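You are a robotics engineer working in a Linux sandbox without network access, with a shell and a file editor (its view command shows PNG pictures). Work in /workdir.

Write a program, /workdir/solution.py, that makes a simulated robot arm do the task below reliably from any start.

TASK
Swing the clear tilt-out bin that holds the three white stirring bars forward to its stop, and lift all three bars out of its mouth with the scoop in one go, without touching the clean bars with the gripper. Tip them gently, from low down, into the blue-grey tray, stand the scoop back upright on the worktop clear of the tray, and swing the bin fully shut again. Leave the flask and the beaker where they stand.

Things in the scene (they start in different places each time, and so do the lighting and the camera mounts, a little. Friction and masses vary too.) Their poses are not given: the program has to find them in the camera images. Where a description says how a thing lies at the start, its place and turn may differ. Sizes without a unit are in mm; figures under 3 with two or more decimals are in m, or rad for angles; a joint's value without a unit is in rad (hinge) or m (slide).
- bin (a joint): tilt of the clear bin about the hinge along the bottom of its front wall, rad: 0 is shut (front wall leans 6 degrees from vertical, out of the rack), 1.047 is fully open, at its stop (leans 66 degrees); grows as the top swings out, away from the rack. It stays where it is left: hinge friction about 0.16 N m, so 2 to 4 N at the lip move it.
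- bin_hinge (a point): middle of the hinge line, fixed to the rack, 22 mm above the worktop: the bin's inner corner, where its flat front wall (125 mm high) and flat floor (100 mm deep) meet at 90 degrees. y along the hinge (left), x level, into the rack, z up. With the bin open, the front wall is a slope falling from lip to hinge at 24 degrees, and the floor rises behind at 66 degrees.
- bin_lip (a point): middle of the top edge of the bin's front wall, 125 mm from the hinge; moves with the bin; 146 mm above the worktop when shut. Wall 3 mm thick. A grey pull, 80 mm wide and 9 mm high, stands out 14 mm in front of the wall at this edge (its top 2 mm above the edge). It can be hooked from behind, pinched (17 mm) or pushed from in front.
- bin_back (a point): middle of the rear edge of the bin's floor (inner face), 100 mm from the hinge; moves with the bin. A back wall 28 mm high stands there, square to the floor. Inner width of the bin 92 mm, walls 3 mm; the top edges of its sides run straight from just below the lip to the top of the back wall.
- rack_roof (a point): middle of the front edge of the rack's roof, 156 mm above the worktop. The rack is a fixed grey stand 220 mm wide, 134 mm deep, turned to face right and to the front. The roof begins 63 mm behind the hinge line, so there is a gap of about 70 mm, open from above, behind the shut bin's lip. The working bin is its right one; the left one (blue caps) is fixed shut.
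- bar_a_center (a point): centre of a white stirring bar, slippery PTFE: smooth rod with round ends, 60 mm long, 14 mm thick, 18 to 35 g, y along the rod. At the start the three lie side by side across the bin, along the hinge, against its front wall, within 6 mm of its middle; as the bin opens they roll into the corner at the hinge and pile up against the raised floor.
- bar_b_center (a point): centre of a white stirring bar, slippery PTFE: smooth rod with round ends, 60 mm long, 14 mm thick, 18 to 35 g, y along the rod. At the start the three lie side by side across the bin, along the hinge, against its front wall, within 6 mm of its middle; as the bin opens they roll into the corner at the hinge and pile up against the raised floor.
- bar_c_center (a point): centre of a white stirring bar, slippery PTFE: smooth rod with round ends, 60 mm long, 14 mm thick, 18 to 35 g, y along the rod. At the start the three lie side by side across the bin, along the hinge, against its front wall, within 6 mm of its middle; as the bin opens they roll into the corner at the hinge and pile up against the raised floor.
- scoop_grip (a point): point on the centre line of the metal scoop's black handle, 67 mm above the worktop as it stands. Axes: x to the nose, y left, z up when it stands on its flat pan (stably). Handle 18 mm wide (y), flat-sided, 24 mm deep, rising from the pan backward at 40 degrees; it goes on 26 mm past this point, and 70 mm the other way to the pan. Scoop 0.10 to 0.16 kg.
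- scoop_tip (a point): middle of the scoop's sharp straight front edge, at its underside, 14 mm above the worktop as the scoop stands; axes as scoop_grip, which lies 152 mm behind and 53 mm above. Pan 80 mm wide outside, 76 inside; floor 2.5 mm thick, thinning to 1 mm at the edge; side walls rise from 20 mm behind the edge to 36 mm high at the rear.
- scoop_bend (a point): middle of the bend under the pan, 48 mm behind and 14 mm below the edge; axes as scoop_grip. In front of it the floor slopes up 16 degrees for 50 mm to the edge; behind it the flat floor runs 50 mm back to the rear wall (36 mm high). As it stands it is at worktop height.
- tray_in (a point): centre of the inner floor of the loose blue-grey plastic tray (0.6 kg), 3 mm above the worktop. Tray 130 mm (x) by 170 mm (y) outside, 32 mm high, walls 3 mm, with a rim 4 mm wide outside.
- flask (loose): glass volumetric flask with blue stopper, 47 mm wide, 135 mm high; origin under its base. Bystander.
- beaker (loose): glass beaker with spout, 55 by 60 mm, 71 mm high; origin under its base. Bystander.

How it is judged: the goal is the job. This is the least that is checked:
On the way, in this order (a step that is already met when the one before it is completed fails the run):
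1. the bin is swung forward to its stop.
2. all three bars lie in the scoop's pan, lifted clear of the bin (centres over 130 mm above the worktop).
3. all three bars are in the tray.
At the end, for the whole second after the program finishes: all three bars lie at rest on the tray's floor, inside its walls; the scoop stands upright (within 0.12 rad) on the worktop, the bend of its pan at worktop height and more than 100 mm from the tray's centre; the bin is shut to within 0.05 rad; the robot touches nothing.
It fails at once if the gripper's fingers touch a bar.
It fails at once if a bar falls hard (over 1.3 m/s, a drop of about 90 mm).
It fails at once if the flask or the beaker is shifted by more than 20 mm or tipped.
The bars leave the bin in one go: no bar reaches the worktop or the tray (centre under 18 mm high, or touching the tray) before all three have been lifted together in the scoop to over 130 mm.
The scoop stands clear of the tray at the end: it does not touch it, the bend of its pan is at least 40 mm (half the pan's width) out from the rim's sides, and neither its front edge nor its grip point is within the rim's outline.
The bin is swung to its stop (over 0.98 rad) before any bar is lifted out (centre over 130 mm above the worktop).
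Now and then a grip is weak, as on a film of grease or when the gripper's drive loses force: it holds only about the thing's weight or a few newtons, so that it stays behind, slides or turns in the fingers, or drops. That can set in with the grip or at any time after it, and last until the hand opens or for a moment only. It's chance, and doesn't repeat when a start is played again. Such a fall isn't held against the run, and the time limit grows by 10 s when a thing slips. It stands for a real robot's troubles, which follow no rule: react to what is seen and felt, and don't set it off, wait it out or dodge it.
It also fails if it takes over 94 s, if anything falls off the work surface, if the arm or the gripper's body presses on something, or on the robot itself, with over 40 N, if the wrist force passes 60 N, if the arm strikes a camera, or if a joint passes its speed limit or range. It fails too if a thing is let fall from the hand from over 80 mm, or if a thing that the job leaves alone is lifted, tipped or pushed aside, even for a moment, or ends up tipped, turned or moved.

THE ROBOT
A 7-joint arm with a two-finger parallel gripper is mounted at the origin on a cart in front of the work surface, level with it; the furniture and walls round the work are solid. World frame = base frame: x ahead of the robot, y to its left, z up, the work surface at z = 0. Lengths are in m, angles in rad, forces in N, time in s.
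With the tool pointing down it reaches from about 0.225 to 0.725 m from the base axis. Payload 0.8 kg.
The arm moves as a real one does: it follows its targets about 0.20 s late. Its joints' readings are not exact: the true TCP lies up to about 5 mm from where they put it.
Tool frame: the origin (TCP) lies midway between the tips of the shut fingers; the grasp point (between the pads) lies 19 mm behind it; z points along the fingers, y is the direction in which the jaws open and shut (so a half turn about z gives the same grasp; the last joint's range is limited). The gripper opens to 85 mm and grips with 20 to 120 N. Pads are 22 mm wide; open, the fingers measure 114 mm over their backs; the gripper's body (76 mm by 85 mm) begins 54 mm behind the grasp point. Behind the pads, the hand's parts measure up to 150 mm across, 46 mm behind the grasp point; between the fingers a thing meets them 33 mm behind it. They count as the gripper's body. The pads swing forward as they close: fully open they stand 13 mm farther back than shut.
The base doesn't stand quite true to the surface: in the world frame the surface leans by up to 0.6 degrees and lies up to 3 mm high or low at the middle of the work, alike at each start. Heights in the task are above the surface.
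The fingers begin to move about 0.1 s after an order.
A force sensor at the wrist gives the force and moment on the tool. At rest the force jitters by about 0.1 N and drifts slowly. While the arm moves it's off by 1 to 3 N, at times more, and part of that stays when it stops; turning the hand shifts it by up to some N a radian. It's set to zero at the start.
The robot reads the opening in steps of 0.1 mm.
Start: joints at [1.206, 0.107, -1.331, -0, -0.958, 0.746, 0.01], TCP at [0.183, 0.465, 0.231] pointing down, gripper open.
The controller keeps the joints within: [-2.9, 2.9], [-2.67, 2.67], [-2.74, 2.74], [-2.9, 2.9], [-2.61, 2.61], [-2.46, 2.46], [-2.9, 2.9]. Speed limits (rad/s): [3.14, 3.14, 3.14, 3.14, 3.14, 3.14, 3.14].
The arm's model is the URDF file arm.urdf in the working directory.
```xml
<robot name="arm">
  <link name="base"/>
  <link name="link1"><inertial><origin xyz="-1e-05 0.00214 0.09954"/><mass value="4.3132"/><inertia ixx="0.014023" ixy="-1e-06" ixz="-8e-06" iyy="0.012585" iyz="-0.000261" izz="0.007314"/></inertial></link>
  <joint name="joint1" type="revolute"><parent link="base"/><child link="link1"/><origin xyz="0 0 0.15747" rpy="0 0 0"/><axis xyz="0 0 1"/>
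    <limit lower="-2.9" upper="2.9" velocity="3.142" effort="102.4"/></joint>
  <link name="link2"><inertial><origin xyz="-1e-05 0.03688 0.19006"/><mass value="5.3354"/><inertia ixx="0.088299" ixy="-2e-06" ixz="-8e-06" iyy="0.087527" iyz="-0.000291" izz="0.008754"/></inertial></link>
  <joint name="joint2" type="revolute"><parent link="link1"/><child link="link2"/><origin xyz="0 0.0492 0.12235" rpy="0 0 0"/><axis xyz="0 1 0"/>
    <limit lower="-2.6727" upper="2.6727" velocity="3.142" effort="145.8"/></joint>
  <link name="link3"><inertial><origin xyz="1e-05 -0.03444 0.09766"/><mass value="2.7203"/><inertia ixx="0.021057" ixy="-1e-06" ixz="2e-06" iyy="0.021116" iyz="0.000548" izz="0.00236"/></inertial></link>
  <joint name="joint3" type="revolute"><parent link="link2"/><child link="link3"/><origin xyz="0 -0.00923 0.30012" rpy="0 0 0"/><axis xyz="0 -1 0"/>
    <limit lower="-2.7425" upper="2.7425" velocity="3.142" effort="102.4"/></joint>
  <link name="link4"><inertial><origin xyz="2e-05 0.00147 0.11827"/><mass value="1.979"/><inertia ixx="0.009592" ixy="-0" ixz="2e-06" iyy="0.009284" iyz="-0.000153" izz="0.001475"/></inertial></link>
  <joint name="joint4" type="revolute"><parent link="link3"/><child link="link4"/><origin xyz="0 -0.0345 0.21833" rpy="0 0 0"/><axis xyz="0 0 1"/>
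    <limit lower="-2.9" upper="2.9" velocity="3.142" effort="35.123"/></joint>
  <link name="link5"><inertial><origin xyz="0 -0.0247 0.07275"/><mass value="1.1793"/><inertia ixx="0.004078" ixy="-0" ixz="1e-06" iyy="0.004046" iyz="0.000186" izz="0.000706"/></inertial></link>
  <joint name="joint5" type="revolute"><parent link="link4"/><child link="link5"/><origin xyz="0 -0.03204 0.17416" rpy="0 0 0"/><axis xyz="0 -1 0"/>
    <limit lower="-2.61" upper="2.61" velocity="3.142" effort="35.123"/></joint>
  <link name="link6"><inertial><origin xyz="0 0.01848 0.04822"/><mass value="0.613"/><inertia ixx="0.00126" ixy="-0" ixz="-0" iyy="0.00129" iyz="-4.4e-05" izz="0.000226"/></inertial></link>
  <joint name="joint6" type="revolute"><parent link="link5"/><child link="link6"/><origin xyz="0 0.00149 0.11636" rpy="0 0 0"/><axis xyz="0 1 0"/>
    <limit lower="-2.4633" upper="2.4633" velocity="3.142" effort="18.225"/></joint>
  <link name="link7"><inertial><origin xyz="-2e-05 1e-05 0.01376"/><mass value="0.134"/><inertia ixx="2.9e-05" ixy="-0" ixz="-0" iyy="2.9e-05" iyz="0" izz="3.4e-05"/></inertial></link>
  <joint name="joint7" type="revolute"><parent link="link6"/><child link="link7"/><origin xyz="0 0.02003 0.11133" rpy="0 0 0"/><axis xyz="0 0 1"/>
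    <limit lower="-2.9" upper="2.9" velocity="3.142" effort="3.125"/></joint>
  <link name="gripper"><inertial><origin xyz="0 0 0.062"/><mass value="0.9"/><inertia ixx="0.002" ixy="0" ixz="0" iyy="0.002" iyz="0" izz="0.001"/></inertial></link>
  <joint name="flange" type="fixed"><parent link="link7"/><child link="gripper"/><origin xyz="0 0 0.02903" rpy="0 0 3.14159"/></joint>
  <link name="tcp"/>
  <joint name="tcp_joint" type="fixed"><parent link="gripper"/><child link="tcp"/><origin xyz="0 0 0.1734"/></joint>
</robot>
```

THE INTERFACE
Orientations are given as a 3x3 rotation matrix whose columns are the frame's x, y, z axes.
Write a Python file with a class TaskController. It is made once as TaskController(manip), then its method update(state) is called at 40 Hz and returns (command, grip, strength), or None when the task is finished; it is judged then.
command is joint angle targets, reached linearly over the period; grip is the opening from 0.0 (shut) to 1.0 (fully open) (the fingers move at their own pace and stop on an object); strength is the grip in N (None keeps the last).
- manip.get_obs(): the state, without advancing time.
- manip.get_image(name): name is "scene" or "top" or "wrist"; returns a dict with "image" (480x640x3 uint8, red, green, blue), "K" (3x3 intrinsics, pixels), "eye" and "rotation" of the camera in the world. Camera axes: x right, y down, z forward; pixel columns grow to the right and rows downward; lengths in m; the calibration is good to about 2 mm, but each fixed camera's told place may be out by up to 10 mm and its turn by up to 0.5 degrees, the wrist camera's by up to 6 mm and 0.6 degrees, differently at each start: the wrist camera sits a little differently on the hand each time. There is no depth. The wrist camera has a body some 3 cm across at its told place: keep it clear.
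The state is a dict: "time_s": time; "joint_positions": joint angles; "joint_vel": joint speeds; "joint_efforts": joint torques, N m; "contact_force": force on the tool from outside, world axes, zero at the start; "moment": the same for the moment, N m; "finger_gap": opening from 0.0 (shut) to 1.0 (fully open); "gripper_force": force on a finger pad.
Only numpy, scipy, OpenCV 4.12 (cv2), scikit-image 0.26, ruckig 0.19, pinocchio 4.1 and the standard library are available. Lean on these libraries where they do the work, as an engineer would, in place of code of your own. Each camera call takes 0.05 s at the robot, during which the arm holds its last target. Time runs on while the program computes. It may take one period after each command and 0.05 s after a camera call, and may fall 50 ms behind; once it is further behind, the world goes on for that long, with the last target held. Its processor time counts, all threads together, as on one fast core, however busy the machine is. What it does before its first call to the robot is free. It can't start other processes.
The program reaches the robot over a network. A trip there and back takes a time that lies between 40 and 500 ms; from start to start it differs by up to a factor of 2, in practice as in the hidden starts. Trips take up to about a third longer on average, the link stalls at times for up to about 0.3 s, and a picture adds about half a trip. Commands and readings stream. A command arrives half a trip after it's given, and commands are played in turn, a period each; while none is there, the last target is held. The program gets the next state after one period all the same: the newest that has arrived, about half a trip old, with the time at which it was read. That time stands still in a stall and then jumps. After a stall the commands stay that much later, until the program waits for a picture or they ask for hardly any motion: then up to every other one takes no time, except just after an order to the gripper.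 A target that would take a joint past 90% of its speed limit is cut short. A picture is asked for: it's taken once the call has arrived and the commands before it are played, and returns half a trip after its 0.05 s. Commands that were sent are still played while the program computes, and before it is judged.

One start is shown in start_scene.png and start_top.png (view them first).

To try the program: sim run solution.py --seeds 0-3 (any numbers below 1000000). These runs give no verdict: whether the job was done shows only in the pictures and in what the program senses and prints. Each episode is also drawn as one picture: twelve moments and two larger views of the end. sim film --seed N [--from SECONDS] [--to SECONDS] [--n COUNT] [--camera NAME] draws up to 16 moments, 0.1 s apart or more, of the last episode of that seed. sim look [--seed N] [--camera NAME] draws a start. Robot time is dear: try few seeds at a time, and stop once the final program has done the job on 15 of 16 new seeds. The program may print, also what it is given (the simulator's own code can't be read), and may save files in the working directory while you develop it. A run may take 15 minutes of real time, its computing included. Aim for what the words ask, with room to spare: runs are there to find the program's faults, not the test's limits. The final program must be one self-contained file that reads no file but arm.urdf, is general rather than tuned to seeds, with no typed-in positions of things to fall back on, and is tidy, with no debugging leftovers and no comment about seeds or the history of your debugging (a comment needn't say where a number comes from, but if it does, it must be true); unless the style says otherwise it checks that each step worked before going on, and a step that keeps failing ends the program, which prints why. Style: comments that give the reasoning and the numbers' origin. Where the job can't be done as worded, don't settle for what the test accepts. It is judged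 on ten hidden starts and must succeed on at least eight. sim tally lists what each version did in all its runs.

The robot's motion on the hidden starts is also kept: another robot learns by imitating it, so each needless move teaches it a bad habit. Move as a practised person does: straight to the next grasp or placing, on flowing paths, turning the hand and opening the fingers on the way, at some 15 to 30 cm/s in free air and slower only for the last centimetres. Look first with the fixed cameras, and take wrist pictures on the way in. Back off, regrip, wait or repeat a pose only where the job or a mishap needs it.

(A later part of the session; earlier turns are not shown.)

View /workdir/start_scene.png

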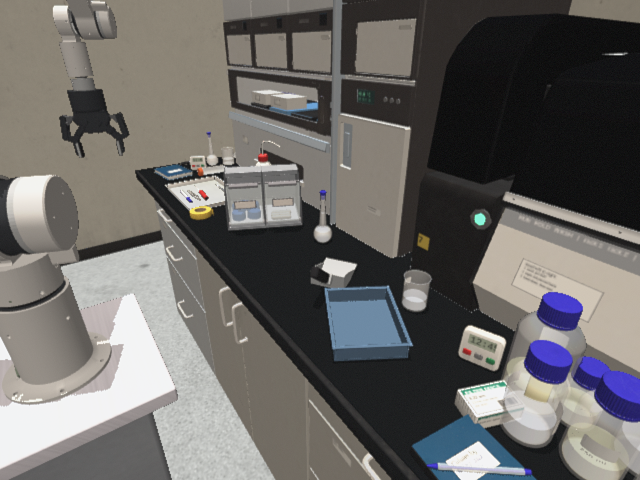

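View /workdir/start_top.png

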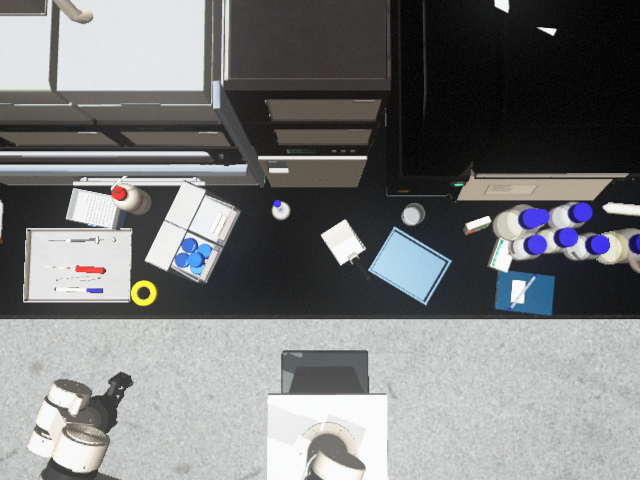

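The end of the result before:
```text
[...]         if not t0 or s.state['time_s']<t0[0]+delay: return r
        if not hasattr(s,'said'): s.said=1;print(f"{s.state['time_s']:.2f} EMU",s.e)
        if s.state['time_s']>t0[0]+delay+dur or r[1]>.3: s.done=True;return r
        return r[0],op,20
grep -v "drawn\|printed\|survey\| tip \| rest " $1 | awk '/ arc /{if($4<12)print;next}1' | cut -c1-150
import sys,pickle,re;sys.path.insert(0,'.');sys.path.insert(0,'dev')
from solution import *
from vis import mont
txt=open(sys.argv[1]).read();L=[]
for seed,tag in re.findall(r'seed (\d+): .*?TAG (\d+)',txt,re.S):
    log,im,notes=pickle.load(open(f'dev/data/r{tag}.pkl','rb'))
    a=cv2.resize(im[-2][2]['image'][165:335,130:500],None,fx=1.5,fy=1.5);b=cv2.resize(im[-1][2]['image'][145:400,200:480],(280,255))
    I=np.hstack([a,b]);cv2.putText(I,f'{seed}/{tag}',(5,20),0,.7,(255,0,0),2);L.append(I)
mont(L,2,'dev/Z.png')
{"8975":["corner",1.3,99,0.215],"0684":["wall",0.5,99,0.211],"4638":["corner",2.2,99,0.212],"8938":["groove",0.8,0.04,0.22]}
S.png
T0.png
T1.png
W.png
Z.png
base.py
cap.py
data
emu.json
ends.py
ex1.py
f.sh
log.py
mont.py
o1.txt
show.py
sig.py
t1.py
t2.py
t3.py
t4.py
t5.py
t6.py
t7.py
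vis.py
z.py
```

```bash
cd /workdir && cat -n solution.py | sed -n 560,830p
```

```bash
cd /workdir && cat -n solution.py | sed -n '831,$p'; cat dev/show.py dev/sig.py; sim tally | tail -30
```

```text
   560	        return np.mean(self.wrenches, axis=0)
   561	
   562	    def wait(self, seconds):
   563	        self.speed = 0.0
   564	        for _ in range(round(seconds / DT)):
   565	            yield
   566	
   567	    def halt(self, pose):
   568	        self.aim, self.speed = pose, 0.0
   569	        self.recent.extend([pose] * len(SMOOTHING))
   570	
   571	    def move(self, poses, speed, end_speed=0.0, until=None):
   572	        """Run through the poses without stopping. Returns True if `until()` cut the move short."""
   573	        poses = np.vstack([self.aim, poses])
   574	        steps = np.diff(poses, axis=0)
   575	        lengths = np.maximum(np.linalg.norm(steps[:, :3], axis=1), TURN_RADIUS * np.linalg.norm(steps[:, 3:], axis=1))
   576	        marks = np.r_[0, np.cumsum(lengths + 1e-9)]
   577	        done, force_before = 0.0, np.linalg.norm(self.felt()[:3])
   578	        while done < marks[-1]:
   579	            if until and until():
   580	                return True
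   581	            self.watch_grip()
   582	            if np.linalg.norm(self.felt()[:3]) > max(MAX_FORCE, force_before + 10):
   583	                raise Slip("the scoop has struck something") if self.hold else Failure("the hand has struck something")
   584	            if until and self.stale > 1:
   585	                yield  # the link has stalled: do not feel the way blind
   586	                continue
   587	            braking = np.sqrt(end_speed ** 2 + 2 * ACCELERATION * (marks[-1] - done))
   588	            self.speed = min(speed, self.speed + ACCELERATION * DT, braking)
   589	            done += self.speed * DT
   590	            self.aim = np.array([np.interp(done, marks, column) for column in poses.T])
   591	            yield
   592	        self.speed = min(self.speed, end_speed)
   593	        return False
   594	
   595	    def grip_is_weak(self):
   596	        return self.state["gripper_force"] < WEAK_GRIP
   597	
   598	    def watch_grip(self):
   599	        if self.hold and self.state["finger_gap"] < 0.1:
   600	            raise Slip("the scoop has slid out of the fingers")
   601	        # With the bars aboard, the best place to put the scoop down is the tray it is going to anyway.
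   602	        if self.hold and self.bars != "scoop" and not self.recovering and self.grip_is_weak():
   603	            raise Slip("the fingers have lost their force")
   604	
   605	    def touch(self, goal, speed, gauge, rise, zero=None):
   606	        """Creep towards `goal` until `gauge` @ (force, moment) has risen by `rise`; return whether it did.
   607	
   608	        The arm is still braking when the aim starts to creep, which disturbs the sensor, so the zero,
   609	        unless given, is read once the hand itself is slow.
   610	        """
   611	        readings = []
   612	        back = self.aim - goal
   613	        back *= 0.5 * MM / np.linalg.norm(back[:3])
   614	
   615	        def touched():
   616	            if zero is None and len(readings) < 4:
   617	                slow = np.linalg.norm(self.arm.velocity(self.state)) < speed + 0.02
   618	                readings[:] = readings + [self.felt() @ gauge] if slow else []
   619	                return False
   620	            self.zero = np.mean(readings) if zero is None else zero
   621	            return self.felt() @ gauge > self.zero + rise
   622	
   623	        yield from self.move([goal], speed, until=touched)
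   624	        for _ in range(round(2 * LAG / DT)):
   625	            if touched():
   626	                self.halt(self.hand() + back)
   627	                return True
   628	            yield
   629	        return False
   630	
   631	    def arc_to(self, goal, hull, leave=UP, arrive=UP):
   632	        """The shortest of a family of smooth arcs to `goal` that keeps `hull` clear of things."""
   633	        start = self.aim
   634	        inward = -(start[:3] + goal[:3]) * [1, 1, 0]
   635	        inward /= np.linalg.norm(inward)
   636	        reach = (0.03, 0.07, 0.12, 0.19)
   637	        controls = np.array([[start, start + np.r_[a * leave + bow * inward + (goal[:3] - start[:3]) * lead, 0, 0],
   638	                              goal + np.r_[b * arrive + bow * inward, 0, 0], goal]
   639	                             for a, b, bow, lead in grid(reach, reach, (0, 0.06, 0.12), (0, 0.25))])
   640	        paths = bezier(controls, 16)
   641	        legs = np.linalg.norm(np.diff(paths[..., :3], axis=1), axis=2)
   642	        gaps = self.around.clearance(hull_at(paths[:, 1:-1], hull), ("scoop",) if self.hold else ()).min(2)
   643	        costs = legs.sum(1) + 5 * (np.maximum(1 - gaps / MARGIN, 0) ** 2 * (legs[:, 1:] + legs[:, :-1])).sum(1)
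   644	        self.note('arc', costs.argmin(), gaps[costs.argmin()].min() * 1e3, {k: round(1e3*self.around.clearance(hull_at(paths[costs.argmin()], hull), set(self.around.layers) - {k}).min()) for k in self.around.layers})
   645	        return bezier(controls[costs.argmin()], 40)
   646	
   647	    def fly(self, path, opening, end_speed):
   648	        """Follow a free path, and set the fingers once they are clear of where it starts."""
   649	        yield from self.move(path[:10], FREE_SPEED, FREE_SPEED)
   650	        self.opening = opening
   651	        yield from self.move(path[10:], FREE_SPEED, end_speed)
   652	
   653	    # ---- looking
   654	
   655	    def wrist_view(self):
   656	        return View(self.manip.get_image("wrist"), self.camera_shift)
   657	
   658	    def tool_view(self):
   659	        """A wrist picture with its camera in the tool frame."""
   660	        return View({**self.manip.get_image("wrist"), "eye": CAMERA_PLACE, "rotation": CAMERA_AXES}, self.camera_shift)
   661	
   662	    def survey(self):
   663	        view = View(self.manip.get_image("top"))
   664	        self.camera_shift = find_camera_shift(self.manip.get_image("wrist"))
   665	        self.rack, self.tray, self.scoop = find_rack(view), find_tray(view), find_scoop(view)
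   666	        self.around = Surroundings(view, self.rack, self.tray, self.scoop)
   667	        self.top_error = None
   668	        self.note('survey', self.camera_shift * 1e3, self.rack, self.tray, self.scoop, self.around.front)
   669	
   670	    def locate_rack(self):
   671	        view = self.wrist_view()
   672	        steps = np.arange(-20, 21, 2.5) * MM
   673	        guess = view.search(rack_edges, RACK_SIGNS, np.r_[self.rack, 0] + grid(steps, steps, [0], [0], [0]), 2.5)
   674	        fitted, quality = view.fit(rack_edges, RACK_SIGNS, guess, [0.01, 0.01, 0.005, 0.04, 1e-3], (8, 6, 4, 3, 2, 2))
   675	        self.note('rack', fitted, (fitted[:4] - self.rack) * 1e3, quality)
   676	        if quality < 0.5:
   677	            return False
   678	        self.around.offset = fitted[:3] - self.rack[:3]
   679	        self.rack = fitted[:4]
   680	        return True
   681	
   682	    def bin_angle(self):
   683	        view = self.wrist_view()
   684	        guess = view.search(rack_edges, RACK_SIGNS, [np.r_[self.rack, a] for a in np.arange(0, BIN_OPEN, 0.02)], 1.5)
   685	        fitted, quality = view.fit(rack_edges, RACK_SIGNS, guess, [0.002, 0.002, 0.002, 0.01, 0.05], (4, 3, 2, 2))
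   686	        self.note('angle', fitted[4], (fitted[:4] - self.rack) * 1e3, quality)
   687	        return fitted[4]
   688	
   689	    def locate_scoop(self):
   690	        """Refine the scoop's pose from a wrist picture. After a slip it may lie tilted, on the tray's rim."""
   691	        view = self.wrist_view()
   692	        if self.scoop_in_bin():
   693	            return self.locate_scoop_in_bin(view)
   694	        middle = np.array([-0.05, 0, 0])
   695	
   696	        def pose(x):
   697	            """Shifted by x[:3] in its own level frame, and turned and pitched by x[3:] about the pan's middle."""
   698	            yaw, pitch = self.scoop[3:] + x[3:]
   699	            centre = to_world(self.scoop, x[:3] + ry(self.scoop[4]) @ middle)
   700	            return np.r_[centre - rz(yaw) @ ry(pitch) @ middle, yaw, pitch]
   701	
   702	        def place(x):
   703	            return on_scoop(pose(x), PAN_EDGES.points)
   704	
   705	        steps = np.arange(-24, 25, 4) * MM
   706	        if self.astray:
   707	            candidates = grid(1.5 * steps, steps[2:-2], [0, 0.015], [-0.1, 0, 0.1], [-0.3, 0, 0.3])
   708	        else:
   709	            candidates = grid(steps, steps, [0], [0], [0])
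   710	        spread = [0.01, 0.01, 0.01, 0.06, 0.2] if self.astray else [0.01, 0.01, 0.004, 0.06, 1e-4]
   711	        x = view.search(place, PAN_EDGES.signs, candidates, 5)
   712	        x, quality = view.fit(place, PAN_EDGES.signs, x, spread, (10, 8, 6, 5, 4, 3, 2, 2))
   713	        fitted = pose(x)
   714	        self.note('scoop', fitted, x * 1e3, quality)
   715	        if quality < 0.75 or not (-0.35 < fitted[4] < 0.6 and -0.01 < fitted[2] < 0.07):
   716	            return False
   717	        if self.top_error is None:
   718	            # The top camera is out by nearly the same amount at the tray as at the scoop beside it.
   719	            self.top_error = fitted[:3] - self.scoop[:3]
   720	            self.tray[:3] += self.top_error
   721	            self.worktop = self.tray[2]
   722	            self.around.offset = (self.around.offset + self.top_error) / 2
   723	        self.scoop = fitted
   724	        return True
   725	
   726	    def locate_scoop_in_bin(self, view):
   727	        def place(x):
   728	            return on_scoop(self.lying_in_bin(*x), SCOOP_REAR.points)
   729	
   730	        candidates = grid(np.arange(0, 45) * MM, np.arange(-6, 7, 2) * MM, rad(np.arange(24, 41, 2)))
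   731	        x = view.search(place, SCOOP_REAR.signs, candidates, 1.5)
   732	        x, quality = view.fit(place, SCOOP_REAR.signs, x, [2 * MM, 2 * MM, 0.03], (2, 2))
   733	        pixels, normals = view.edge_pixels(place(x))
   734	        handle = np.median(view.contrast(pixels, 2 * normals, SCOOP_REAR.signs)[SCOOP_REAR.signs < 0])
   735	        self.note('in bin', x * 1e3, quality, handle)
   736	        self.scoop = self.lying_in_bin(*x)
   737	        return quality > 0.6 and handle > 30
   738	
   739	    def check_hold(self, first=False):
   740	        """Look at the pan, and return the picture and the hold it shows. Raises Slip if it is not found.
   741	
   742	        From behind, a turn looks much like a shift along the line of sight. At the first look the
   743	        scoop is known to be level, so the fit shifts it; later it is free to turn about the grasp point.
   744	        """
   745	        view = self.tool_view()
   746	
   747	        def hold(x):
   748	            return Hold(self.hold.tip + x[:3], self.hold.tilt).turned(x[3])
   749	
   750	        def place(x):
   751	            return hold(x).in_tool(PAN_EDGES.points)
   752	
   753	        if first:
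   754	            steps = np.arange(-8, 9, 2) * MM
   755	            candidates, spread = grid(steps, steps[3:6], steps, [0]), [3 * MM] * 3 + [1e-4]
   756	        else:
   757	            candidates, spread = grid([0], [0], [0], rad(np.arange(-8, 20, 0.5))), [0.2 * MM] * 3 + [0.03]
   758	        # The pan is brighter than what lies behind it, except in shade over the bin.
   759	        # The last try lets it have slid in the fingers as well.
   760	        for signs, freedom in ((PAN_EDGES.signs, spread), (0 * PAN_EDGES.signs, spread), (PAN_EDGES.signs, [3 * MM] * 3 + [0.03])):
   761	            fitted, quality = view.fit(place, signs, view.search(place, signs, candidates, 2), freedom, (6, 4, 3, 2, 2))
   762	            self.note('hold', fitted * 1e3, quality)
   763	            if quality > 0.6:
   764	                return view, hold(fitted)
   765	        raise Slip("the scoop has turned or slid in the fingers")
   766	
   767	    def require_firm_hold(self, first=False):
   768	        view, seen = self.check_hold(first)
   769	        if np.linalg.norm(seen.tip - self.hold.tip) > 9 * MM:
   770	            raise Slip("the scoop has turned in the fingers")
   771	        self.hold = seen
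   772	        return view
   773	
   774	    # ---- the bin
   775	
   776	    def at_rack(self, point):
   777	        return np.r_[to_world(self.rack, point), self.rack[3], HAND_TILT]
   778	
   779	    def hooking(self, angle, side, gap=0.0):
   780	        """Hand pose with the shut fingertips' near corner on the inside of the front wall, 13 mm under the lip."""
   781	        return self.at_rack(bin_point(angle, 112 * MM, gap) + hand_axes(0, HAND_TILT) @ [PAD_HALF_WIDTH, -side, 0])
   782	
   783	    def pushing(self, angle, side, gap=0.0):
   784	        """Hand pose with the shut fingers' far side against the pull's face, reaching 11 mm past its top edge."""
   785	        axes = hand_axes(0, HAND_TILT)
   786	        top, bottom = (bin_point(angle, height, -17 * MM) for height in (127 * MM, 118 * MM))
   787	        proud = max(0.0, (top - bottom) @ axes[:, 0])
   788	        return self.at_rack(top + axes @ [-PAD_HALF_WIDTH - proud - gap, -side, 11 * MM])
   789	
   790	    def roomiest_side(self, stance):
   791	        """Where along the lip to work: in the middle, unless the flask or the tray is close to the hand there."""
   792	        def room(side):
   793	            poses = np.array([stance(angle, side) for angle in np.linspace(0, BIN_OPEN, 12)])
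   794	            gaps = self.around.clearance(hull_at(poses, HAND_HULL), ("rack", "bin", "tall"))
   795	            return np.minimum(gaps.min(0), 0.025).sum() - 0.1 * abs(side)
   796	
   797	        return max(np.array([0, 10, -10, 20, -20]) * MM, key=room)
   798	
   799	    def force_gauge(self, direction):
   800	        return np.r_[rz(self.rack[3]) @ direction, 0, 0, 0]
   801	
   802	    def open_bin(self):
   803	        self.opening = 0.0
   804	        above = self.at_rack(np.array([-0.01, 0, 0.2]))
   805	        front = self.at_rack(np.array([-0.11, 0.03, 0.235]))
   806	        path = bezier(np.array([self.aim, (self.aim + front) / 2, front, above]), 40)
   807	        yield from self.move(path[:-4], FREE_SPEED, LOOK_SPEED)
   808	        yield from self.move(path[-4:], LOOK_SPEED, LOOK_SPEED)
   809	        if not self.locate_rack():
   810	            yield from self.wait(LAG)
   811	            if not self.locate_rack():
   812	                raise Failure("the wrist camera does not show the rack")
   813	        side = self.roomiest_side(self.hooking)
   814	        for _ in range(2):
   815	            yield from self.move([shifted(self.hooking(0, side, 14 * MM), 0.025 * UP), self.hooking(0, side, 8 * MM)], 0.15, 0.08)
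   816	            yield from self.move([self.hooking(a, side) for a in np.linspace(0.03, BIN_OPEN - 0.06, 20)], 0.14, 0.025)
   817	            # The stop is told from the hinge's friction by a further 3 N.
   818	            stopped = yield from self.touch(self.hooking(BIN_OPEN, side, -7 * MM), 0.025, self.force_gauge(bin_axes(BIN_OPEN)[1]), 3)
   819	            self.note('open', stopped, side, (self.hand() - self.hooking(BIN_OPEN, side)) * 1e3)
   820	            if stopped and np.linalg.norm((self.hand() - self.hooking(BIN_OPEN, side))[:3]) < 5 * MM:
   821	                return
   822	            yield from self.move([self.at_rack(np.array([-0.09, 0, 0.19]))], 0.2)
   823	            yield from self.wait(LAG)
   824	            if self.bin_angle() > BIN_OPEN - 0.04:
   825	                return
   826	        raise Failure("the bin does not swing to its stop")
   827	
   828	    def shut_bin(self):
   829	        self.around.put_scoop(self.scoop)
   830	        side = self.roomiest_side(self.pushing)
```

```text
   831	        ready = self.pushing(BIN_OPEN, side, 14 * MM)
   832	        back = -hand_axes(*ready[3:])[:, 2]
   833	        yield from self.fly(self.arc_to(shifted(ready, 0.035 * back), HAND_HULL, leave=back, arrive=back), 0.0, 0.15)
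   834	        angle = BIN_OPEN
   835	        for _ in range(3):
   836	            yield from self.move([self.pushing(angle, side, 14 * MM)], 0.15, 0.06)
   837	            yield from self.move([self.pushing(a, side) for a in np.linspace(angle, 0.03, 20)], 0.14, 0.025)
   838	            hit = yield from self.touch(self.pushing(0, side, -10 * MM), 0.025, self.force_gauge(-bin_axes(0)[1]), 3)
   839	            self.note('shut', hit, side, (self.hand() - self.pushing(0, side)) * 1e3)
   840	            yield from self.move([self.at_rack(np.array([-0.075, side, 0.175]))], 0.2)
   841	            yield from self.wait(0.2)
   842	            angle = self.bin_angle()
   843	            if angle < 0.03:
   844	                return
   845	            yield from self.move([shifted(self.pushing(angle, side, 14 * MM), 0.035 * back)], 0.15, 0.1)
   846	        raise Failure("the bin does not stay shut")
   847	
   848	    # ---- the scoop
   849	
   850	    def take_scoop(self):
   851	        axes = hand_axes(0, HAND_TILT)
   852	        hold = Hold(GRASP_POINT - SCOOP_GRIP @ axes, HAND_TILT)
   853	
   854	        def back():
   855	            return -hand_axes(self.scoop[3], HAND_TILT - self.scoop[4])[:, 2]
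   856	
   857	        def grasp(stand_off=0.0):
   858	            return hold.hand(self.scoop[:3] + stand_off * back(), *self.scoop[3:])
   859	
   860	        # The fingertips pass the handle's end 45 mm out, and a touch there tips the scoop, so the
   861	        # hand is lined up by the wrist picture before that.
   862	        self.around.put_scoop(self.scoop)
   863	        if np.linalg.norm((grasp(0.09) - self.aim)[:3]) > 0.04:
   864	            yield from self.fly(self.arc_to(grasp(0.11), HAND_HULL, arrive=back()), HANDLE_OPENING, 1.2 * LOOK_SPEED)
   865	            yield from self.move([grasp(0.075)], 1.2 * LOOK_SPEED, LOOK_SPEED)
   866	            if not self.locate_scoop():
   867	                yield from self.wait(LAG)
   868	                if not self.locate_scoop():
   869	                    raise Failure("the wrist camera does not show the scoop lying right side up")
   870	        if not self.astray:
   871	            yield from self.move([grasp(0.055), grasp()], 0.15)
   872	        elif (yield from self.move([grasp(0.055), grasp()], 0.06, until=self.jammed)):
   873	            raise Slip("the handle is not where it was seen")
   874	        yield from self.wait(0.15)
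   875	        self.opening, self.strength = 0.0, GRIP_FORCE
   876	        for _ in range(round(1.5 / DT)):
   877	            yield
   878	            if self.state["gripper_force"] > WEAK_GRIP or self.state["finger_gap"] < 0.1:
   879	                break
   880	        self.note('closed', self.state['finger_gap'], self.state['gripper_force'])
   881	        self.hold, self.refuge = hold, self.scoop
   882	        # From inside the bin it is drawn back along the wall, so that any bars on it roll off from low down.
   883	        lift = rz(self.rack[3]) @ (np.array([0.05, 0.025]) @ bin_axes(BIN_OPEN)) if self.scoop_in_bin() else 0.06 * UP
   884	        yield from self.move([shifted(self.aim, lift)], 0.16, 0.16)
   885	        self.require_firm_hold(first=True)
   886	        if not self.astray:
   887	            # This look, sharp and close, also gives the worktop's height best.
   888	            self.worktop = self.tray[2] = self.hold.tip_at(grasp())[2] - SCOOP_STAND
   889	        self.refuge, self.astray = None, False
   890	
   891	    def scoop_in_bin(self):
   892	        x, y, _ = to_local(self.rack, on_scoop(self.scoop, SCOOP_BEND))
   893	        return -0.12 < x < 0.05 and abs(y) < 0.04
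   894	
   895	    def lying_in_bin(self, up_wall=16 * MM, side=0.0, pitch=rad(24)):
   896	        """The scoop's pose with its bend on the open bin's wall; by default flat, its edge just short of the bars.
   897	
   898	        Bars on its nose can rock it forward to 40 degrees.
   899	        """
   900	        rise = -bin_axes(BIN_OPEN)[1] @ ry(pitch) @ SCOOP_BEND
   901	        return np.r_[to_world(self.rack, bin_point(BIN_OPEN, up_wall, rise) + [0, side, 0]), self.rack[3], pitch]
   902	
   903	    def in_bin(self, up_wall, along_floor, pitch):
   904	        return self.hold.hand(to_world(self.rack, bin_point(BIN_OPEN, up_wall, along_floor)), self.rack[3], pitch)
   905	
   906	    def tip_in_bin(self):
   907	        """How far the scoop's edge is up the open bin's wall and along its floor."""
   908	        return np.array(bin_axes(BIN_OPEN)) @ (to_local(self.rack, self.hold.tip_at(self.hand())) - HINGE)
   909	
   910	    def scoop_bars(self):
   911	        mouth = rz(self.rack[3]) @ sum(bin_axes(BIN_OPEN)) / np.sqrt(2)
   912	        entry = self.in_bin(100 * MM, 45 * MM, DIG_PITCH - 0.15)
   913	        if not self.scoop_in_bin():
   914	            yield from self.move(self.arc_to(entry, self.hold.hull(), arrive=mouth), FREE_SPEED, 0.1)
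   915	            self.require_firm_hold()
   916	        self.refuge = self.lying_in_bin()
   917	        for _ in range(3):
   918	            yield from self.dig()
   919	            view, self.hold = self.check_hold()
   920	            self.note('groove', groove_depth(view, self.hold.in_tool))
   921	            if groove_depth(view, self.hold.in_tool) > GROOVE:
   922	                self.bars, self.refuge = "scoop", None
   923	                yield from self.move([self.carrying(-50, 175)], 0.2, 0.2)  # the bars are now some 155 mm high
   924	                return
   925	            print(f"{self.state['time_s']:.1f} s: not all bars are in the pan")
   926	            # Let them roll back from low down, then dig again.
   927	            yield from self.move([self.in_bin(40 * MM, 72 * MM, 0), self.in_bin(55 * MM, 36 * MM, rad(16)),
   928	                                  self.in_bin(65 * MM, 15 * MM, DIG_PITCH)], 0.1)
   929	            yield from self.wait(0.5)
   930	        raise Failure("the scoop does not pick up all three bars")
   931	
   932	    def dig(self):
   933	        """Slide the edge down the front wall under the bars, then up the floor while the pan levels out."""
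   934	        # The moment about the hinge's direction feels the edge far more cleanly than the force does:
   935	        # the wall's push has a lever of 0.15 m about the sensor, the floor's 0.25 m the other way.
   936	        about_hinge = np.r_[0, 0, 0, rz(self.rack[3])[:, 1]]
   937	        yield from self.move([self.in_bin(80 * MM, 24 * MM, DIG_PITCH), self.in_bin(64 * MM, 8 * MM, DIG_PITCH)], 0.12, 0.012)
   938	        on_wall = yield from self.touch(self.in_bin(62 * MM, -6 * MM, DIG_PITCH), 0.012, -about_hinge, 0.18)
   939	        wall = self.tip_in_bin()[1] + 0.5 * MM
   940	        self.note('wall', on_wall, self.tip_in_bin() * 1e3)
   941	        if not on_wall or abs(wall) > 7 * MM:
   942	            raise Slip("the scoop's edge is not where it should meet the bin's wall")
   943	        yield from self.move([self.in_bin(16 * MM, wall, DIG_PITCH)], 0.08, 0.02)
   944	        yield from self.touch(self.in_bin(-6 * MM, wall, DIG_PITCH), 0.02, about_hinge, 0.5, zero=-self.zero)
   945	        floor = min(self.tip_in_bin()[0], 4 * MM) + 1.5 * MM
   946	        self.note('corner', self.tip_in_bin() * 1e3)
   947	        sweep = []
   948	        for pitch in np.linspace(DIG_PITCH, CARRY_PITCH, 25):
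   949	            # The edge rises just enough for the pan's underside to clear the wall by 4 mm.
   950	            belly = -(PAN_UNDERSIDE @ ry(pitch).T @ bin_axes(BIN_OPEN)[1]).min()
   951	            sweep.append(self.in_bin(floor, wall + belly + min(4 * MM, 0.03 * (DIG_PITCH - pitch)), pitch))
   952	        yield from self.move(sweep, 0.11, 0.05)
   953	        yield from self.move([self.carrying(-12, 118), self.carrying(-30, 160)], 0.18, 0.15)  # out from under the back wall
   954	
   955	    def carrying(self, x, z):
   956	        """Hand pose with the scoop tipped back and its edge at x, z (mm) in the rack's frame."""
   957	        return self.hold.hand(to_world(self.rack, np.array([x, 0, z]) * MM), self.rack[3], CARRY_PITCH)
   958	
   959	    def pour_height(self, tips, yaw, pitch):
   960	        """Lowest heights of the front edge, at `tips` (tray frame), that keep the pan 7 mm off the tray."""
   961	        points = SCOOP_HULL @ (rz(yaw) @ ry(pitch)).T
   962	        inside = (np.abs(tips[:, None, :2] + points[:, :2]) < TRAY_INNER - 12 * MM).all(2)
   963	        return (np.where(inside, TRAY_FLOOR, TRAY_HEIGHT) + 7 * MM - points[:, 2]).max(1)
   964	
   965	    def plan_pour(self):
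   966	        """Place of the front edge (tray frame) and heading for a low drop without much turning."""
   967	        options = []
   968	        tips = grid(np.arange(-40, 41, 5), np.arange(-50, 51, 5), [0]) * MM
   969	        for yaw in self.rack[3] + rad(np.arange(-60, 46, 5)):
   970	            turn = yaw - self.tray[3]
   971	            # Room in front of the edge for three bars side by side.
   972	            runout = np.array([(0, 40, 0), (0, -40, 0), (46, 32, 0), (46, -32, 0)]) * MM @ rz(turn).T
   973	            fits = tips[(np.abs(tips[:, None, :2] + runout[:, :2]) < TRAY_INNER - 6 * MM).all((1, 2))]
   974	            if not len(fits):
   975	                continue
   976	            # The bars leave just after the nose passes level, at 16 degrees.
   977	            heights = self.pour_height(fits, turn, rad(20)) + 0.05 * np.linalg.norm(fits, axis=1)
   978	            tip = fits[heights.argmin()]
   979	            poses = [self.hold.hand(to_world(self.tray, tip + self.pour_height(tip[None], turn, pitch) * UP), yaw, pitch)
   980	                     for pitch in (0, POUR_PITCH)]
   981	            gap = self.around.clearance(hull_at(np.array(poses), self.hold.hull()), ("tray", "scoop")).min()
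   982	            options.append((heights.min() + 0.02 * abs(yaw - self.rack[3] + 0.1) + 3 * max(0.0, 0.03 - gap), tip, yaw))
   983	        return min(options, key=lambda option: option[0])[1:]
   984	
   985	    def pour(self, leave):
   986	        tip, yaw = self.plan_pour()
   987	
   988	        def pouring(pitch, extra=0.0):
   989	            height = self.pour_height(tip[None], yaw - self.tray[3], pitch)[0] + extra
   990	            return self.hold.hand(to_world(self.tray, tip + height * UP), yaw, pitch)
   991	
   992	        path = self.arc_to(pouring(CARRY_PITCH, 0.01), self.hold.hull(), leave=leave)
   993	        if (yield from self.move(path, FREE_SPEED, 0.1, until=self.grip_is_weak)):
   994	            # The nose will have dropped, but up to 16 degrees the pan still keeps the bars.
   995	            _, self.hold = self.check_hold()
   996	            yield from self.move(self.arc_to(pouring(CARRY_PITCH, 0.01), self.hold.hull()), FREE_SPEED, 0.1)
   997	        self.note('tip', yaw, np.array([self.pour_height(tip[None], yaw - self.tray[3], rad(p))[0] * 1e3 for p in (0, 16, 22, 38)]))
   998	        yield from self.move([pouring(p) for p in np.linspace(0, rad(12), 4)], 0.12, 0.06)
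   999	        for first, last in ((rad(14), POUR_PITCH), (POUR_PITCH, POUR_PITCH + rad(12))):
  1000	            yield from self.move([pouring(p) for p in np.linspace(first, last, 8)], 0.07, 0.07)
  1001	            self.bars = "tray"
  1002	            yield from self.move([shifted(pouring(last, 0.035), -0.015 * rz(yaw)[:, 0])], 0.1, 0.1)
  1003	            if groove_depth(self.require_firm_hold(), self.hold.in_tool) < GROOVE:
  1004	                return
  1005	        raise Failure("the bars do not leave the pan")
  1006	
  1007	    def standing_room(self, tips, yaw):
  1008	        """Least clearance of a scoop standing with its front edge at each of `tips`."""
  1009	        points = tips[:, None] + SCOOP_HULL @ rz(yaw).T
  1010	        things = self.around.clearance(points * [1, 1, 0]).min(1)
  1011	        front = points[:, :len(PAN_UNDERSIDE), 0].min(1) - self.around.front
  1012	        # The hand's lane in front of the open bin, for shutting it.
  1013	        lane = (np.abs(to_local(self.rack, points)[..., :2] - [-0.16, 0]) - [0.06, 0.05]).max(2).min(1)
  1014	        # The bend has to be 40 mm out from the rim's sides.
  1015	        bend = (np.abs(to_local(self.tray, tips + rz(yaw) @ SCOOP_BEND)[:, :2]) - TRAY_OUTER).max(1) - 0.035
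  1016	        return np.min([things, front, lane, bend], axis=0)
  1017	
  1018	    def stands_clear(self):
  1019	        upright = abs(self.scoop[4]) < 0.08 and abs(self.scoop[2] - self.worktop - SCOOP_STAND) < 0.012
  1020	        return upright and self.standing_room(self.scoop[None, :3], self.scoop[3])[0] > 0.012
  1021	
  1022	    def plan_rest(self, swept):
  1023	        """A pose for the scoop on free worktop, as near as may be to the hand's way to the bin.
  1024	
  1025	        `swept` are further points, in the standing scoop's frame, that have to be clear.
  1026	        """
  1027	        options = []
  1028	        bin_front = to_world(self.rack, np.array([-0.14, 0, 0]))
  1029	        tips = grid(np.arange(self.around.front, 0.7, 0.015), self.tray[1] + np.arange(-0.3, 0.31, 0.015), [self.worktop + SCOOP_STAND])
  1030	        tips = tips[self.around.clearance(tips * [1, 1, 0]) > 0.015]
  1031	        for yaw in np.clip(self.aim[3], 0.4, 1.1) + rad(np.arange(-45, 46, 15)):
  1032	            hands = self.hold.hand(np.zeros(3), yaw, 0) + np.c_[tips, np.zeros((len(tips), 2))]
  1033	            gaps = np.minimum(self.standing_room(tips, yaw), self.around.clearance(tips[:, None] + swept @ rz(yaw).T).min(1))
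  1034	            costs = (np.linalg.norm(hands[:, :2] - self.aim[:2], axis=1) + np.linalg.norm(hands[:, :2] - bin_front[:2], axis=1)
  1035	                     + 0.1 * abs(yaw - self.aim[3]) + 0.1 * abs(yaw - self.rack[3]) + 40 * np.maximum(0.03 - gaps, 0)
  1036	                     + 10 * np.maximum(0.3 - np.linalg.norm(hands[:, :2], axis=1), 0))
  1037	            options.append((costs.min(), np.r_[tips[costs.argmin()], yaw, 0], gaps[costs.argmin()]))
  1038	        self.note('rest', *min(options, key=lambda option: option[0]))
  1039	        return min(options, key=lambda option: option[0])[1]
  1040	
  1041	    def stand_scoop(self):
  1042	        self.scoop = self.plan_rest(hull_at(self.hold.hand(np.zeros(3), 0, 0), HAND_HULL))
  1043	
  1044	        def standing(height):
  1045	            return self.hold.hand(self.scoop[:3] + height * UP, self.scoop[3], 0)
  1046	
  1047	        yield from self.move(self.arc_to(standing(0.015), self.hold.hull()), FREE_SPEED, 0.06)
  1048	        yield from self.move([standing(0.006)], 0.06, 0.018)
  1049	        down = yield from self.touch(standing(-0.01), 0.018, np.r_[0, 0, 0, -rz(self.scoop[3])[:, 1]], 0.2)
  1050	        self.note('down', down, (self.hand() - standing(0)) * 1e3)
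  1051	        yield from self.let_go(0.06)
  1052	        if not (self.locate_scoop() and self.stands_clear()):
  1053	            raise Slip("the scoop does not stand as it should")
  1054	
  1055	    def let_go(self, distance):
  1056	        self.hold, self.opening = None, HANDLE_OPENING
  1057	        yield from self.wait(0.35)
  1058	        yield from self.move([shifted(self.aim, -distance * hand_axes(*self.aim[3:])[:, 2])], 0.2, 0.15)
  1059	
  1060	    def recover(self):
  1061	        """After a slip: get the scoop on to something firm, let go of it, and find it again."""
  1062	        # The arm cannot stop short of the commands already sent: it is left about half-way to the aim.
  1063	        self.halt((self.hand() + SMOOTHING @ np.array(self.recent)) / 2)
  1064	        self.astray = self.recovering = True
  1065	        # A loose grip lets the handle turn back as the pan comes to rest.
  1066	        self.strength = 20 if self.refuge is not None else GRIP_FORCE
  1067	        try:
  1068	            if self.hold and self.refuge is not None:
  1069	                self.scoop = self.refuge
  1070	                yield from self.move([self.hold.hand(self.scoop[:3], *self.scoop[3:])], 0.1, until=self.jammed)
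  1071	                yield from self.wait(0.2)
  1072	            elif self.hold:
  1073	                yield from self.lay_down()
  1074	        except Slip:
  1075	            self.halt(self.hand())
  1076	        self.refuge, self.recovering = None, False
  1077	        yield from self.let_go(0.09)
  1078	        yield from self.wait(LAG)
  1079	        if self.locate_scoop() and (self.bars != "scoop" or groove_depth(self.wrist_view(), partial(on_scoop, self.scoop)) > GROOVE):
  1080	            return
  1081	        # Out of the top camera's way, between the worktop and the robot.
  1082	        yield from self.move([np.r_[self.aim[:2], max(self.aim[2], 0.22), self.aim[3], 0.2],
  1083	                              np.r_[self.around.front - 0.07, self.aim[1], 0.26, self.aim[3], 0]], FREE_SPEED)
  1084	        yield from self.wait(LAG)
  1085	        view = View(self.manip.get_image("top"))
  1086	        if self.bars != "bin":
  1087	            if bars_in_tray(view, shifted(self.tray, -self.top_error)) < 2.5:
  1088	                raise Failure("the scoop slipped with the bars in it, and they are not all in the tray")
  1089	            self.bars = "tray"
  1090	        try:
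  1091	            self.scoop = shifted(find_scoop(view), self.top_error)
  1092	        except Failure:
  1093	            self.scoop = self.lying_in_bin()  # where white on white hides it from the top camera
  1094	        if self.scoop_in_bin():
  1095	            self.scoop = self.lying_in_bin()
  1096	        if not -0.5 < self.scoop[3] < 1.9:
  1097	            raise Failure("the scoop has come to lie with its handle out of reach")
  1098	
  1099	    def jammed(self):
  1100	        return np.linalg.norm(self.felt()[:3]) > 10
  1101	
  1102	    def lay_down(self):
  1103	        """Set down a scoop that may hang nose down at any angle.
  1104	
  1105	        The grip swings down about the front edge's place on the worktop. Whatever the angle, the edge
  1106	        meets the worktop there, and the handle turns back in the loosened fingers.
  1107	        """
  1108	        turns = np.linspace(HANGING, 0, 10)
  1109	        heights = 2 * MM - SCOOP_STAND - np.array([(PAN_UNDERSIDE @ ry(turn)[2]).min() for turn in turns])
  1110	        swing = np.array([self.hold.turned(turn).hand(height * UP, 0, turn) for turn, height in zip(turns, heights)])
  1111	        hulls = [self.hold.turned(turn).hull() for turn in turns[::3]]
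  1112	        self.scoop = self.plan_rest(np.vstack([hull_at(swing[3 * i], hull) for i in range(4) for hull in hulls[i:]]))
  1113	        swing = np.c_[to_world(self.scoop, swing[:, :3]), swing[:, 3:] + [self.scoop[3], 0]]
  1114	        clear = shifted(self.aim, 0.06 * UP)
  1115	        yield from self.move([clear], 0.15, 0.15)
  1116	        yield from self.move(self.arc_to(swing[0], np.vstack(hulls)), 0.2, 0.08)
  1117	        self.strength = 20
  1118	        yield from self.move(swing, 0.08, until=self.jammed)
  1119	        yield from self.wait(0.2)
import sys,pickle;sys.path.insert(0,'.');sys.path.insert(0,'dev')
from solution import *
from vis import mont
log,im,notes=pickle.load(open(f'dev/data/r{sys.argv[1]}.pkl','rb'))
L=[]
for n,t,r,f,*_ in im[2:]:
    I=r['image'].copy();cv2.putText(I,f'{t:.1f} {f}',(5,20),0,.7,(255,0,0),2);L.append(I)
mont(L,3,'dev/Z.png')
import sys,pickle;sys.path.insert(0,'.')
from solution import *
np.set_printoptions(suppress=True,precision=2,linewidth=200,floatmode='fixed')
log,im,notes=pickle.load(open(f'dev/data/r{sys.argv[1]}.pkl','rb'));a=Arm();rack=im[-1][4]['rack'];B=np.array(bin_axes(BIN_OPEN))
for t0,t1 in zip(sys.argv[3::2],sys.argv[4::2]):
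  print()
  for st,q,g,_ in log[::int(sys.argv[2])]:
    if float(t0)<=st['time_s']<=float(t1):
        p=a.pose(st['joint_positions']);c=a.pose(q);R=rz(rack[3]);F=st['contact_force']@R;M=st['moment']@R
        print(f"{st['time_s']:.2f}",(B@(to_local(rack,p[:3])-HINGE)*1e3).round(1),(B@((c-p)[:3]@R)*1e3).round(1),f"{p[4]:.3f}",'Fuv',B@F,'Fy %.1f Fz %.1f'%(F[1],F[2]),'M',M,f"{st['finger_gap']:.3f} {st['gripper_force']:.0f}")
version 1, dev/cap.py: 16 runs, on seeds 0-15; peak wrist force 1 N, highest fall 0 mm, largest shift of a thing to be left alone 0 mm
version 2, dev/ex1.py: 1 runs, on seeds 0; peak wrist force 1 N, highest fall 0 mm, largest shift of a thing to be left alone 0 mm
version 3, dev/log.py: 11 runs, on seeds 0-7; peak wrist force 19 N, highest fall 23 mm, largest shift of a thing to be left alone 0 mm
version 4, dev/log.py: 8 runs, on seeds 8-15; peak wrist force 25 N, highest fall 28 mm, largest shift of a thing to be left alone 204 mm
version 5, dev/log.py: 18 runs, on seeds 9,11,15-18; peak wrist force 32 N, highest fall 19 mm, largest shift of a thing to be left alone 0 mm
The program as it stands hasn't run.
```

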